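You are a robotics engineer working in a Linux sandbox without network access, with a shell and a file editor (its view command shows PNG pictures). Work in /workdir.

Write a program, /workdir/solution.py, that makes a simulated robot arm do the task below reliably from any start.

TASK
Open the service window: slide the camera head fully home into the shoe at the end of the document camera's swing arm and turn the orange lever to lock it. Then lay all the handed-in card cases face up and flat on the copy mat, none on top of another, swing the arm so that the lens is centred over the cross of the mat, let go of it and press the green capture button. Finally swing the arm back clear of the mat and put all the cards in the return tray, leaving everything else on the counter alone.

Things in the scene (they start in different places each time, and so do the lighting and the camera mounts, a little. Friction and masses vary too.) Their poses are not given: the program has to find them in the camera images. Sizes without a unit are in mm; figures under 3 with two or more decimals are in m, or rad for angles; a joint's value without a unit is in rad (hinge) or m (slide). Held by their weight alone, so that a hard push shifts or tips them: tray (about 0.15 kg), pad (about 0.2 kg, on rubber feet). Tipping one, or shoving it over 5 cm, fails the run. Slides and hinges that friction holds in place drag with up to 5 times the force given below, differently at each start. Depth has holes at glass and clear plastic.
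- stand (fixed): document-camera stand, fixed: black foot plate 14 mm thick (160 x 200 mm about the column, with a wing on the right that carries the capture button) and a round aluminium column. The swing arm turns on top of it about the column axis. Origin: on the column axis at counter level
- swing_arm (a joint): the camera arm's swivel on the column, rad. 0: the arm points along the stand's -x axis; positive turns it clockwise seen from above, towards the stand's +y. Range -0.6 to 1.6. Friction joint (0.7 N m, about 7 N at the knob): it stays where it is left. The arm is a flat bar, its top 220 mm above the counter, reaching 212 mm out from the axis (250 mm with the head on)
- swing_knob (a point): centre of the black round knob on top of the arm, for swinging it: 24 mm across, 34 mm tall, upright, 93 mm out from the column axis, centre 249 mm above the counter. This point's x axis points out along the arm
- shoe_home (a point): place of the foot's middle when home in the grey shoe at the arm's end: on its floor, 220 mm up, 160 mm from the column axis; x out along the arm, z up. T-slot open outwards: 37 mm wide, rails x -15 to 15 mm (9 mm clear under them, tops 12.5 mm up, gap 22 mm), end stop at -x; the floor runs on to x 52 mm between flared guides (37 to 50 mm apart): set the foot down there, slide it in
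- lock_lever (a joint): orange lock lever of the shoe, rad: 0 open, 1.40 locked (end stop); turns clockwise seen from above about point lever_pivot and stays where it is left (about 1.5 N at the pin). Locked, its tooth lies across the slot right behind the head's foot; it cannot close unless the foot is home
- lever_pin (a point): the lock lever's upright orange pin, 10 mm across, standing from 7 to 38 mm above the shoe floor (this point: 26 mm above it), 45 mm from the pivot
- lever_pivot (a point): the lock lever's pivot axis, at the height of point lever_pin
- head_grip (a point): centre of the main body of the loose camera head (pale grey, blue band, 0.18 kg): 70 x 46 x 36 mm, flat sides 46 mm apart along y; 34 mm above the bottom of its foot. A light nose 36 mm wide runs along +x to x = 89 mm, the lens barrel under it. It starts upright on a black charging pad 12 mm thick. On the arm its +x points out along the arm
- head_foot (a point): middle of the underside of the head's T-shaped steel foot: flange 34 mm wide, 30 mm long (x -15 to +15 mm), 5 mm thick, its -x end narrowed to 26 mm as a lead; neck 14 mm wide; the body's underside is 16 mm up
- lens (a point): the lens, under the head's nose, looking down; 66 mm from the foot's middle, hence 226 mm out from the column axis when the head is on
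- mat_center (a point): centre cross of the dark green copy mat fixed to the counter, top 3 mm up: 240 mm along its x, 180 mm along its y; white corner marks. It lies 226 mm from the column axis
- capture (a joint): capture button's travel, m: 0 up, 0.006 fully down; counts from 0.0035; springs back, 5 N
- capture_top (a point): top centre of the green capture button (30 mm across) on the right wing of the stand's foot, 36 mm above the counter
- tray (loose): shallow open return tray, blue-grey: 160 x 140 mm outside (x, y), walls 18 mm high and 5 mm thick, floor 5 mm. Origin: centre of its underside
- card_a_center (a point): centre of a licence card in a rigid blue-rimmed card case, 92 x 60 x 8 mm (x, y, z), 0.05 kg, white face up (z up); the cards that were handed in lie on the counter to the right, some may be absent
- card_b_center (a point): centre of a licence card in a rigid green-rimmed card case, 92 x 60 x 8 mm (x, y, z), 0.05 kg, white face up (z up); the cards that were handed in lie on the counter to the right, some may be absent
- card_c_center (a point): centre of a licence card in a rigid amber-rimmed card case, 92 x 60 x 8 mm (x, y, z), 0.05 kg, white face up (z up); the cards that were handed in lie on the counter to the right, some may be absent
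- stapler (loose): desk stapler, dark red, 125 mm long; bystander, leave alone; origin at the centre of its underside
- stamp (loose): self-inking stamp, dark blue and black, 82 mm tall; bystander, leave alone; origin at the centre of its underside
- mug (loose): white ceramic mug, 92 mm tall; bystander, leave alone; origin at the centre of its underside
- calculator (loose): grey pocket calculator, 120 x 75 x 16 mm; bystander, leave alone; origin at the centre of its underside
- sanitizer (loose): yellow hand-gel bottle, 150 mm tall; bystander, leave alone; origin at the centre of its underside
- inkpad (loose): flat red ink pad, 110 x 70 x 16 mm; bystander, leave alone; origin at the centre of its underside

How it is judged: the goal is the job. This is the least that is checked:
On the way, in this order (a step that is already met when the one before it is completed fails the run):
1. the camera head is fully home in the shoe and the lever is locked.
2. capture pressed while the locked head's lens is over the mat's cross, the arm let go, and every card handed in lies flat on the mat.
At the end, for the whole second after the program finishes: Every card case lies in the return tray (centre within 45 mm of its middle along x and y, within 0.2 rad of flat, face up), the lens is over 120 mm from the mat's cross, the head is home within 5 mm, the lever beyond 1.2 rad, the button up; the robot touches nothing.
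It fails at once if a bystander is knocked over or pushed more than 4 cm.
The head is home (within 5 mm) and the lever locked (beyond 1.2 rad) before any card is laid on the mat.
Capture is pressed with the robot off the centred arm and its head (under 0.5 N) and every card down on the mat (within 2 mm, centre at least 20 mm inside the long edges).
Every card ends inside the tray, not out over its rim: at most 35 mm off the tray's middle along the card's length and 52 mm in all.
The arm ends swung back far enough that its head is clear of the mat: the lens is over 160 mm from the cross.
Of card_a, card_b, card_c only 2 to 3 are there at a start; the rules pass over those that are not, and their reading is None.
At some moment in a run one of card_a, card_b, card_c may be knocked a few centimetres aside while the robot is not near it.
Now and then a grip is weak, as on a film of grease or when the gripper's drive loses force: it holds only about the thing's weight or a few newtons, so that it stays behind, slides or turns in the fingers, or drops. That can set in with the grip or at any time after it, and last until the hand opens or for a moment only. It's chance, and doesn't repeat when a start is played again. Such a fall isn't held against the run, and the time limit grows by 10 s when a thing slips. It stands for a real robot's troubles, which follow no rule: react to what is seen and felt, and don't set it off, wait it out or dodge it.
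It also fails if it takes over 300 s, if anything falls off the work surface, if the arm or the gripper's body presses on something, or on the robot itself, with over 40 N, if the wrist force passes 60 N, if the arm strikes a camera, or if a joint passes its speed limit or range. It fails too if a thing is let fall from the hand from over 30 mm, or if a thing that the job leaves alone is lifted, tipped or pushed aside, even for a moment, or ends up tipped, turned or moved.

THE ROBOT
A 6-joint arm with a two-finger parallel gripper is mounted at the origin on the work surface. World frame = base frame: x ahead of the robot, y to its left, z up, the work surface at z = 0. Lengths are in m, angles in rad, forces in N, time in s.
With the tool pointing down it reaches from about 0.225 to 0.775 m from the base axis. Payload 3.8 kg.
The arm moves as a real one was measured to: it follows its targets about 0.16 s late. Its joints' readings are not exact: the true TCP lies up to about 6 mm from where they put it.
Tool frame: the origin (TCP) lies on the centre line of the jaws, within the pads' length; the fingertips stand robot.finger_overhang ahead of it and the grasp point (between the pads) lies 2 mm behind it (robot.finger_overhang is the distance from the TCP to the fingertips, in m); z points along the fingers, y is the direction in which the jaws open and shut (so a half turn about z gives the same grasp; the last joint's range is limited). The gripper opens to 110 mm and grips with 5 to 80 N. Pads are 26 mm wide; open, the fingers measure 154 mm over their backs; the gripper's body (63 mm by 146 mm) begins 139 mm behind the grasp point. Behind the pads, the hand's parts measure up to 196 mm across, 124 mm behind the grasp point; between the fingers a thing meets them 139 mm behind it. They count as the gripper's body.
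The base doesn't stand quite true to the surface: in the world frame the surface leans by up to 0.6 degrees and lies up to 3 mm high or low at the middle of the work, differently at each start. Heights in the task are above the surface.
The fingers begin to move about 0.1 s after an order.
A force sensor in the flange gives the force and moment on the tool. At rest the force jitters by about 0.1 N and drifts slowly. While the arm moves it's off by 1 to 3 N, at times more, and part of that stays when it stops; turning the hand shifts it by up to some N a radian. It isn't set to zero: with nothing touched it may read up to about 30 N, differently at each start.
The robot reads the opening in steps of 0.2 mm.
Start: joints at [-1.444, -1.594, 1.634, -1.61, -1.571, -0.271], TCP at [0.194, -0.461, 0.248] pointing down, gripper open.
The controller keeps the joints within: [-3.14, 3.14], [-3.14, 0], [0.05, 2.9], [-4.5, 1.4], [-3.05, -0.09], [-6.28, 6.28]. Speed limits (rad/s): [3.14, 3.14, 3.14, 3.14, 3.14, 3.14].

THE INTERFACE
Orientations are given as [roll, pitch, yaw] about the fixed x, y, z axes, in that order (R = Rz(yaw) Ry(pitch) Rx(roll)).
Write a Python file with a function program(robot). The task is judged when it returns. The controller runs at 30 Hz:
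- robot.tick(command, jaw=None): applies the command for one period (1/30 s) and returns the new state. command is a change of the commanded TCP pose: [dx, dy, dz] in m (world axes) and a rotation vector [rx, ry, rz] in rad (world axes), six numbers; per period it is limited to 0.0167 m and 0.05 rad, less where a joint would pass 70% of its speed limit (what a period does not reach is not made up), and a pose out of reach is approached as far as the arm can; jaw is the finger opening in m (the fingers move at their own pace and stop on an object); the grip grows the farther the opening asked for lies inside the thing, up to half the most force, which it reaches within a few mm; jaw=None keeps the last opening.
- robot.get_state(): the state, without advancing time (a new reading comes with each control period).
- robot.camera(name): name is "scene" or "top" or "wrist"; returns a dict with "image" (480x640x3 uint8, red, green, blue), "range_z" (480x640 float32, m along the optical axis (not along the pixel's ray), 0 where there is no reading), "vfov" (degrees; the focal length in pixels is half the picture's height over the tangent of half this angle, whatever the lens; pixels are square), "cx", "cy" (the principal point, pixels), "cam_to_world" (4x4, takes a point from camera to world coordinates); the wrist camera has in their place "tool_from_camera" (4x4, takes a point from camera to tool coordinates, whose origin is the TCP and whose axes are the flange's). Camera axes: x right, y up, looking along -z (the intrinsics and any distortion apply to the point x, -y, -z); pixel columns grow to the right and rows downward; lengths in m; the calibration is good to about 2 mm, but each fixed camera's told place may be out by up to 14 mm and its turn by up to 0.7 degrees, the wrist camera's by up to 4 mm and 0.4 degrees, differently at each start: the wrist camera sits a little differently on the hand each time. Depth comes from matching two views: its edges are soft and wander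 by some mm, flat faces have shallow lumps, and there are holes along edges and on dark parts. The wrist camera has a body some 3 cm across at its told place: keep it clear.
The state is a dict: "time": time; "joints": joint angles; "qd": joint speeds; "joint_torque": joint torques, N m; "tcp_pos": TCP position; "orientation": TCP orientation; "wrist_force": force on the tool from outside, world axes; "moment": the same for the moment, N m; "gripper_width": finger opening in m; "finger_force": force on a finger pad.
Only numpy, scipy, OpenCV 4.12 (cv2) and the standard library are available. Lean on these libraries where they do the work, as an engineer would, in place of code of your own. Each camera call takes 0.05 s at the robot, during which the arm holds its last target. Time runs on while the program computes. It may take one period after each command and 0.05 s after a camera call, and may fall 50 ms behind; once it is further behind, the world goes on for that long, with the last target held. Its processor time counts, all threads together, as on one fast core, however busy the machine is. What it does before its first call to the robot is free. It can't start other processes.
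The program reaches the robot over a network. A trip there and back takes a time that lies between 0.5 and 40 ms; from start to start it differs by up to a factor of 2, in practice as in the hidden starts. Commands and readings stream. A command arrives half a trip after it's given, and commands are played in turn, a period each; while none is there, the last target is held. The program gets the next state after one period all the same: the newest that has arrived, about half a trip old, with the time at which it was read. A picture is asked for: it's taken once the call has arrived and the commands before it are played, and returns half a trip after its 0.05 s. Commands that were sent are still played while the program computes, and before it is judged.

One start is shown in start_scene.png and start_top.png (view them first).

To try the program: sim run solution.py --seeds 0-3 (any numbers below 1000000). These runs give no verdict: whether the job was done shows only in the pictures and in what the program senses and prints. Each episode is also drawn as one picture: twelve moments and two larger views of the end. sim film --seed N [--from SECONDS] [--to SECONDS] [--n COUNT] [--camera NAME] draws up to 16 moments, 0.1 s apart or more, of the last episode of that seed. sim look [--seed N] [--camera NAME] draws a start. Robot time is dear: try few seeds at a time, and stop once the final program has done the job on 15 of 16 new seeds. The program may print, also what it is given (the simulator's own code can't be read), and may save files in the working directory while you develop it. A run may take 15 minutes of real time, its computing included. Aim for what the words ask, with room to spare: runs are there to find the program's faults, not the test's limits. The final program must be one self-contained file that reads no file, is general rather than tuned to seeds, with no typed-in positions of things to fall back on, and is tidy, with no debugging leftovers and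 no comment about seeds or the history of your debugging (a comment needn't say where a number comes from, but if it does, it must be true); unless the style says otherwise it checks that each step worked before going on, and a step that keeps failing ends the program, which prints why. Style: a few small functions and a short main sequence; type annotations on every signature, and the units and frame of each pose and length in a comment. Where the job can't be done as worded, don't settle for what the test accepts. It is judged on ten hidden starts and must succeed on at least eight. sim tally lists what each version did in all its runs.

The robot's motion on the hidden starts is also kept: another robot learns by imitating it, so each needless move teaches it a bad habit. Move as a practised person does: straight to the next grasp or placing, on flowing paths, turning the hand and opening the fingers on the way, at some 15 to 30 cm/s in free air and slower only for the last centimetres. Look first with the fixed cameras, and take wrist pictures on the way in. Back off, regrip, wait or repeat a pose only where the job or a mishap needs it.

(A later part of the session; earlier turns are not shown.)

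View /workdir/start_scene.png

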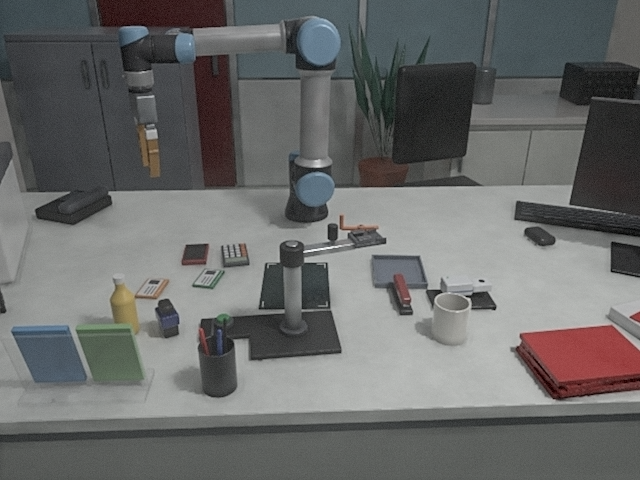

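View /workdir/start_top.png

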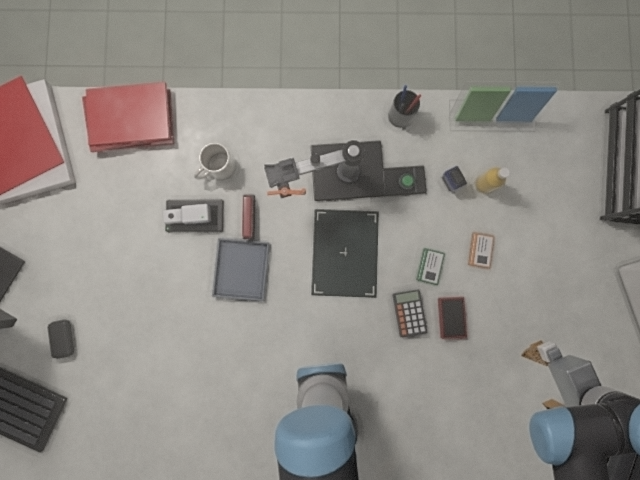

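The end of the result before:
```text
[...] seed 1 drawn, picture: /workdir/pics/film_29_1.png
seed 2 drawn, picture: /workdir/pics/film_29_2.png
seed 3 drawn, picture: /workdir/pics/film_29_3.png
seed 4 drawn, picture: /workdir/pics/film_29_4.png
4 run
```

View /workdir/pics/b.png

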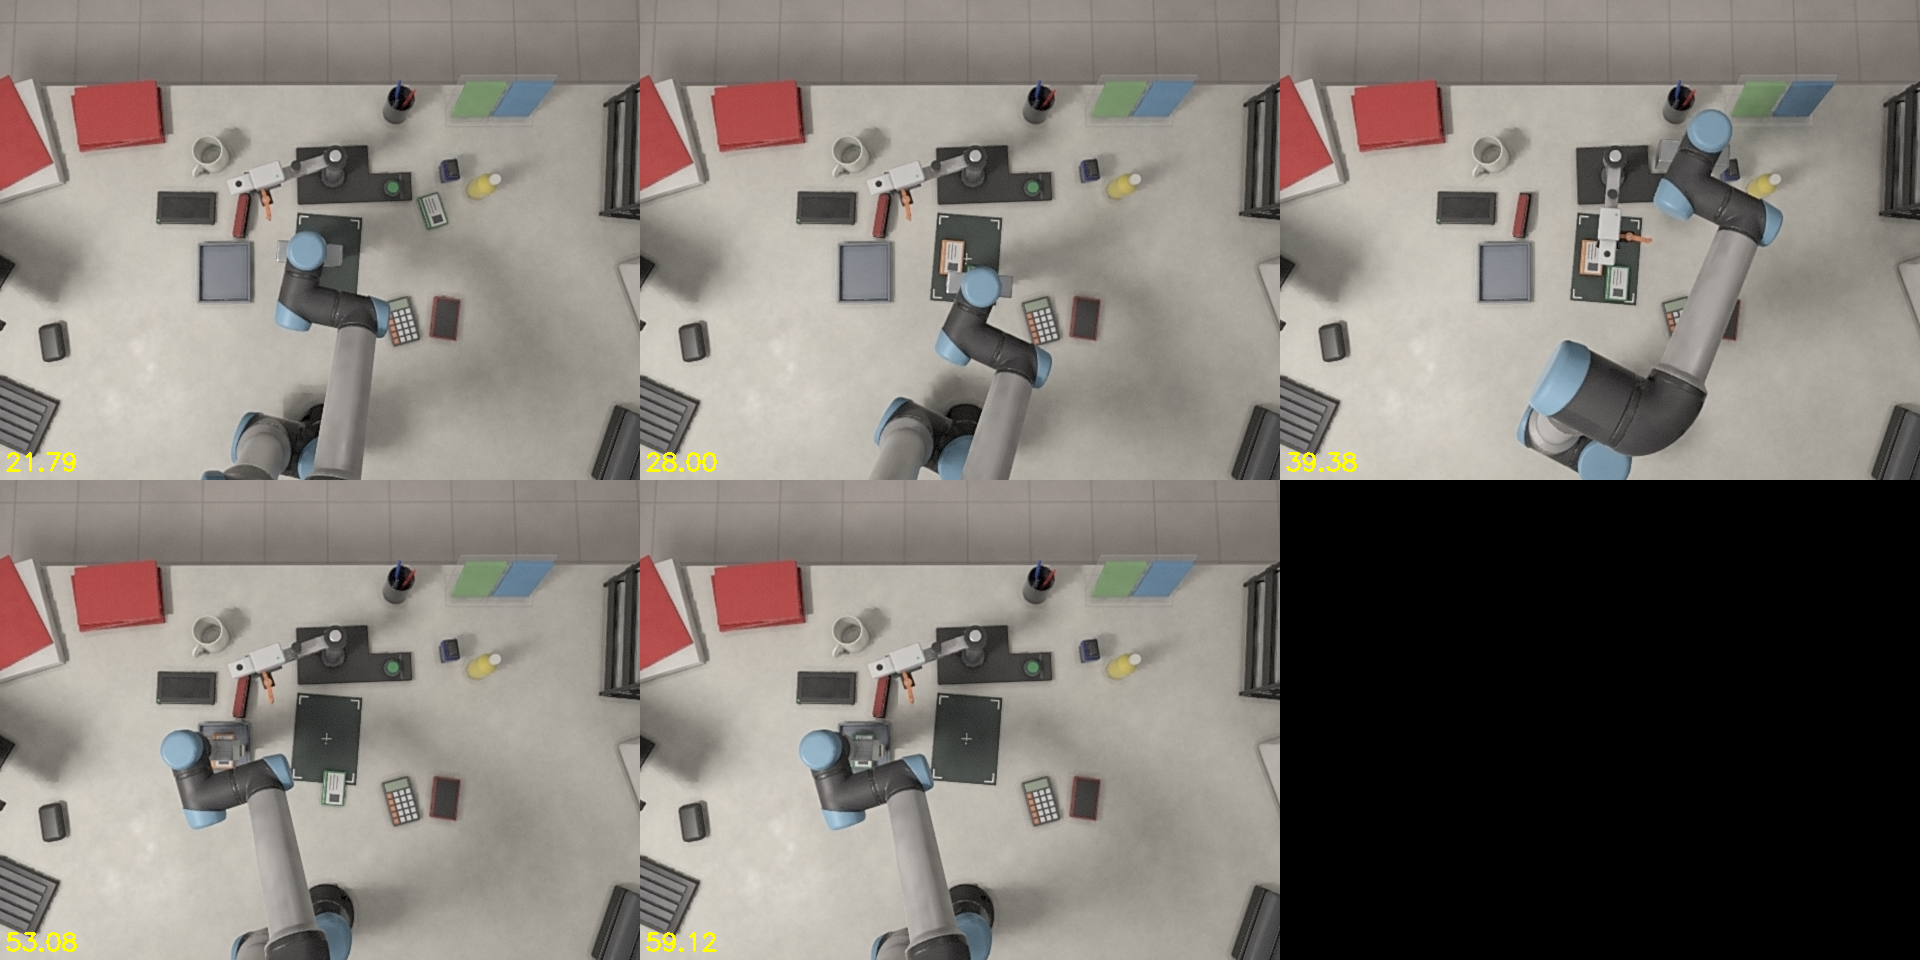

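```bash
cd /workdir; ls -la runs; sed -n '12,60p' runs/0.4111.txt | cut -c1-250; echo; sed -n '/swing lens off -1.1/,$p' runs/0.4054.txt | head -34| cut -c1-250; sim film --seed 3 --from 4.8 --to 6.35 --n 12 --camera wrist
```

```text
total 256552
drwxr-xr-x 2 agent agent     4096 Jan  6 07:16 .
drwxr-xr-x 5 agent agent     4096 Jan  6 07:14 ..
-rw-r--r-- 1 agent agent 67108864 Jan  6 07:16 0.4054.pkl
-rw-r--r-- 1 agent agent     6551 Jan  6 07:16 0.4054.txt
-rw-r--r-- 1 agent agent 67108864 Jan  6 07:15 0.4059.pkl
-rw-r--r-- 1 agent agent     4253 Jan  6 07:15 0.4059.txt
-rw-r--r-- 1 agent agent 67108864 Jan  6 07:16 0.4111.pkl
-rw-r--r-- 1 agent agent     6627 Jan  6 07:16 0.4111.txt
-rw-r--r-- 1 agent agent 61344425 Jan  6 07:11 0.4226.pkl
-rw-r--r-- 1 agent agent     2844 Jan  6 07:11 0.4226.txt
 10.95 mount_head [-1.7, 1.6, 0.1, 0.0, 0.008]
 14.73 fit_lever (1.4, [704.3, -57.2, 222.1, 1.945, 0.009])
 14.73 lock_lever 1.4
 16.84 find_cards ('wrist', {'blue': [589.3, -294.4, 8.3, -0.343, 0.011], 'green': [459.1, -296.2, 7.2, 0.334, 0.01], 'amber': [485.9, -416.5, 6.5, -0.062, 0.018]})
 16.84 choose_grasp ([0.0, 0.0, 11.0, -0.0, 0.0], (0.06, 0.076))
 17.89 find_cards ('top', {'green': [452.3, -295.1, 8.7, 0.412, 0.001]})
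 21.06 find_cards ('top', {'green': [456.2, -293.4, 8.0, 0.305, 0.0], 'amber': [481.7, -413.9, 7.9, -0.086, 0.0]})
 21.06 move_card ('blue', [420.1, -43.9, 13.6, 0.097, 0.011])
 22.71 find_cards ('wrist', {'green': [458.0, -298.8, 7.2, 0.339, 0.013], 'amber': [484.6, -418.6, 6.5, -0.069, 0.016]})
 22.71 choose_grasp ([-0.0, 0.0, 11.0, 0.0, 0.0], (0.06, 0.076))
 23.75 find_cards ('top', {'blue': [421.8, -40.8, 7.8, 0.075, 0.001]})
 26.45 find_cards ('top', {'blue': [422.1, -40.7, 8.7, 0.078, 0.001], 'amber': [483.0, -413.7, 8.9, -0.037, 0.001]})
 26.45 move_card ('green', [428.0, -125.5, 13.2, 0.097, 0.01])
 28.26 find_cards ('wrist', {'amber': [486.1, -418.8, 6.7, -0.081, 0.012]})
 28.26 choose_grasp ([0.0, -0.0, 11.0, 0.0, 0.0], (0.06, 0.076))
 29.31 find_cards ('top', {'blue': [421.9, -40.8, 8.4, 0.079, 0.001], 'green': [426.9, -121.4, 8.5, 0.06, 0.001]})
 32.57 find_cards ('top', {})
 32.57 move_card ('amber', [535.9, -99.0, 13.4, 0.097, 0.011])
 34.98 fit_arm [704.9, -57.4, 221.1, 1.935, 0.014]
 34.98 fit_head [647.1, 90.3, 221.8, 1.938, 0.016]
 34.98 find_cards ('wrist', {'blue': [422.0, -39.9, 10.4, 0.089, 0.013], 'green': [428.9, -119.7, 9.4, 0.116, 0.015], 'amber': [536.6, -96.7, 10.6, 0.099, 0.024]})
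 37.80 fit_head [547.2, -45.7, 220.7, 3.043, 0.013]
 39.67 fit_arm [705.4, -59.4, 221.8, -3.054, 0.011]
 39.67 fit_head [547.6, -74.7, 220.6, -3.06, 0.011]
 39.67 find_cards ('wrist', {'blue': [414.6, -8.6, 8.0, 2.859, 0.444], 'green': [858.4, -392.5, 42.8, -1.493, 1.235]})
 39.67 swing lens off 0.5 mm
 39.67 press_capture False
 40.23 fit_arm [705.4, -59.8, 221.6, -3.065, 0.012]
 40.23 fit_head [547.8, -74.5, 220.3, -3.054, 0.008]
 40.23 find_cards ('wrist', {'green': [859.4, -394.6, 41.1, -1.488, 1.192]})
 43.81 fit_arm [705.7, -57.2, 222.1, 1.993, 0.014]
 43.81 fit_head [639.8, 86.8, 222.8, 1.987, 0.003]
 43.81 find_cards ('wrist', {'blue': [422.5, -39.7, 11.5, 0.09, 0.018], 'green': [428.6, -120.2, 10.6, 0.083, 0.02], 'amber': [537.0, -95.5, 11.9, 0.103, 0.013]})
 43.81 swing lens off 1.3 mm
 44.40 fit_arm [704.6, -57.2, 221.2, 1.98, 0.013]
 44.40 fit_head [640.3, 87.2, 221.9, 1.978, 0.02]
 44.40 find_cards ('wrist', {'blue': [422.7, -40.4, 10.5, 0.057, 0.017], 'green': [428.0, -120.1, 9.5, 0.098, 0.022], 'amber': [537.6, -95.5, 10.9, 0.099, 0.029]})
 47.22 fit_head [547.2, -45.1, 220.8, 3.042, 0.013]
 49.10 fit_arm [705.6, -59.4, 222.6, -3.051, 0.012]
 49.10 fit_head [547.6, -74.1, 221.2, -3.062, 0.012]
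 49.15 find_cards ('wrist', {'blue': [411.2, -11.3, 8.7, 2.887, 0.489], 'green': [858.6, -393.5, 39.1, -1.519, 1.18]})
 49.15 swing lens off 1.2 mm
 49.15 press_capture False
 49.73 fit_arm [705.4, -58.9, 221.6, -3.052, 0.012]
 49.73 fit_head [547.9, -73.4, 220.3, -3.054, 0.018]
 49.78 find_cards ('wrist', {'blue': [420.7, -9.5, 6.9, 2.909, 0.618]})
 53.37 fit_arm [705.0, -57.6, 222.2, 1.995, 0.013]
 53.37 fit_head [639.0, 86.4, 222.8, 1.996, 0.017]
 53.43 find_cards ('wrist', {'blue': [422.0, -40.4, 11.4, 0.103, 0.01], 'green': [428.9, -120.5, 10.6, 0.127, 0.021], 'amber': [537.1, -95.8, 11.9, 0.113, 0.01]})

 49.47 swing lens off -1.1 mm
 51.58 find_cards ('wrist', {'blue': [548.6, -17.1, 17.6, -0.184, 0.004], 'green': [438.5, -12.5, 17.4, -0.198, 0.003], 'amber': [453.4, 66.7, 17.2, -0.197, 0.002]})
 51.58 choose_grasp ([0.0, 0.0, 11.0, 0.0, 0.0], (0.06, 0.076))
 52.62 find_cards ('top', {})
 55.73 find_cards ('top', {'green': [441.0, -5.8, 7.9, -0.173, 0.0]})
 55.73 move_card ('blue', [444.3, 255.7, 20.6, 0.041, 0.0])
 57.14 find_cards ('wrist', {'blue': [445.4, 252.6, 18.7, 0.039, 0.004], 'amber': [452.2, 67.7, 17.0, -0.192, 0.002]})
 57.14 choose_grasp ([0.0, -0.0, 11.0, -0.0, 0.0], (0.06, 0.076))
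 58.23 find_cards ('top', {'blue': [452.7, 260.8, 7.6, 0.061, 0.001]})
 60.86 find_cards ('top', {'green': [441.1, -6.1, 8.0, -0.179, 0.001]})
 60.86 move_card ('amber', [444.3, 255.7, 28.9, 0.041, 0.0])
 62.47 find_cards ('wrist', {'green': [437.6, -12.9, 17.5, -0.188, 0.009]})
 62.47 choose_grasp ([-0.0, 0.0, 11.0, -0.0, 0.0], (0.06, 0.076))
 63.51 find_cards ('top', {'amber': [452.9, 259.4, 8.4, 0.06, 0.001]})
 66.43 find_cards ('top', {})
 66.48 move_card ('green', [444.3, 255.6, 36.7, 0.041, 0.001])
 67.43 find_cards ('wrist', {'blue': [455.5, 304.1, 11.3, -2.67, 0.055], 'green': [444.5, 254.9, 35.7, 0.056, 0.012]})
 68.28 find_cards ('wrist', {'green': [444.3, 256.1, 34.9, 0.047, 0.004]})
 68.38 find_cards ('top', {})
 68.38 move_card MISHAP the blue card does not lie face up where it was expected
 69.03 find_cards ('wrist', {'green': [444.3, 256.1, 34.9, 0.043, 0.008]})
 69.14 find_cards ('top', {})
 69.14 move_card MISHAP the blue card does not lie face up where it was expected
 69.78 find_cards ('wrist', {'green': [444.0, 256.3, 34.7, 0.027, 0.015]})
 69.90 find_cards ('top', {})
 69.90 move_card MISHAP the blue card does not lie face up where it was expected
 70.54 find_cards ('wrist', {'green': [444.5, 256.1, 34.9, 0.022, 0.009]})
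 70.65 find_cards ('top', {})
 70.65 move_card MISHAP the blue card does not lie face up where it was expected
 71.46 find_cards ('wrist', {'green': [444.7, 256.2, 35.3, 0.042, 0.009]})
 71.62 find_cards ('top', {})
 71.62 move_card MISHAP the blue card does not lie face up where it was expected
 72.27 find_cards ('wrist', {'green': [444.0, 256.4, 34.8, 0.055, 0.01]})
 72.38 find_cards ('top', {})
picture: /workdir/pics/part_0_3.png
```

View /workdir/pics/part_0_3.png

View /workdir/pics/film_29_4.png

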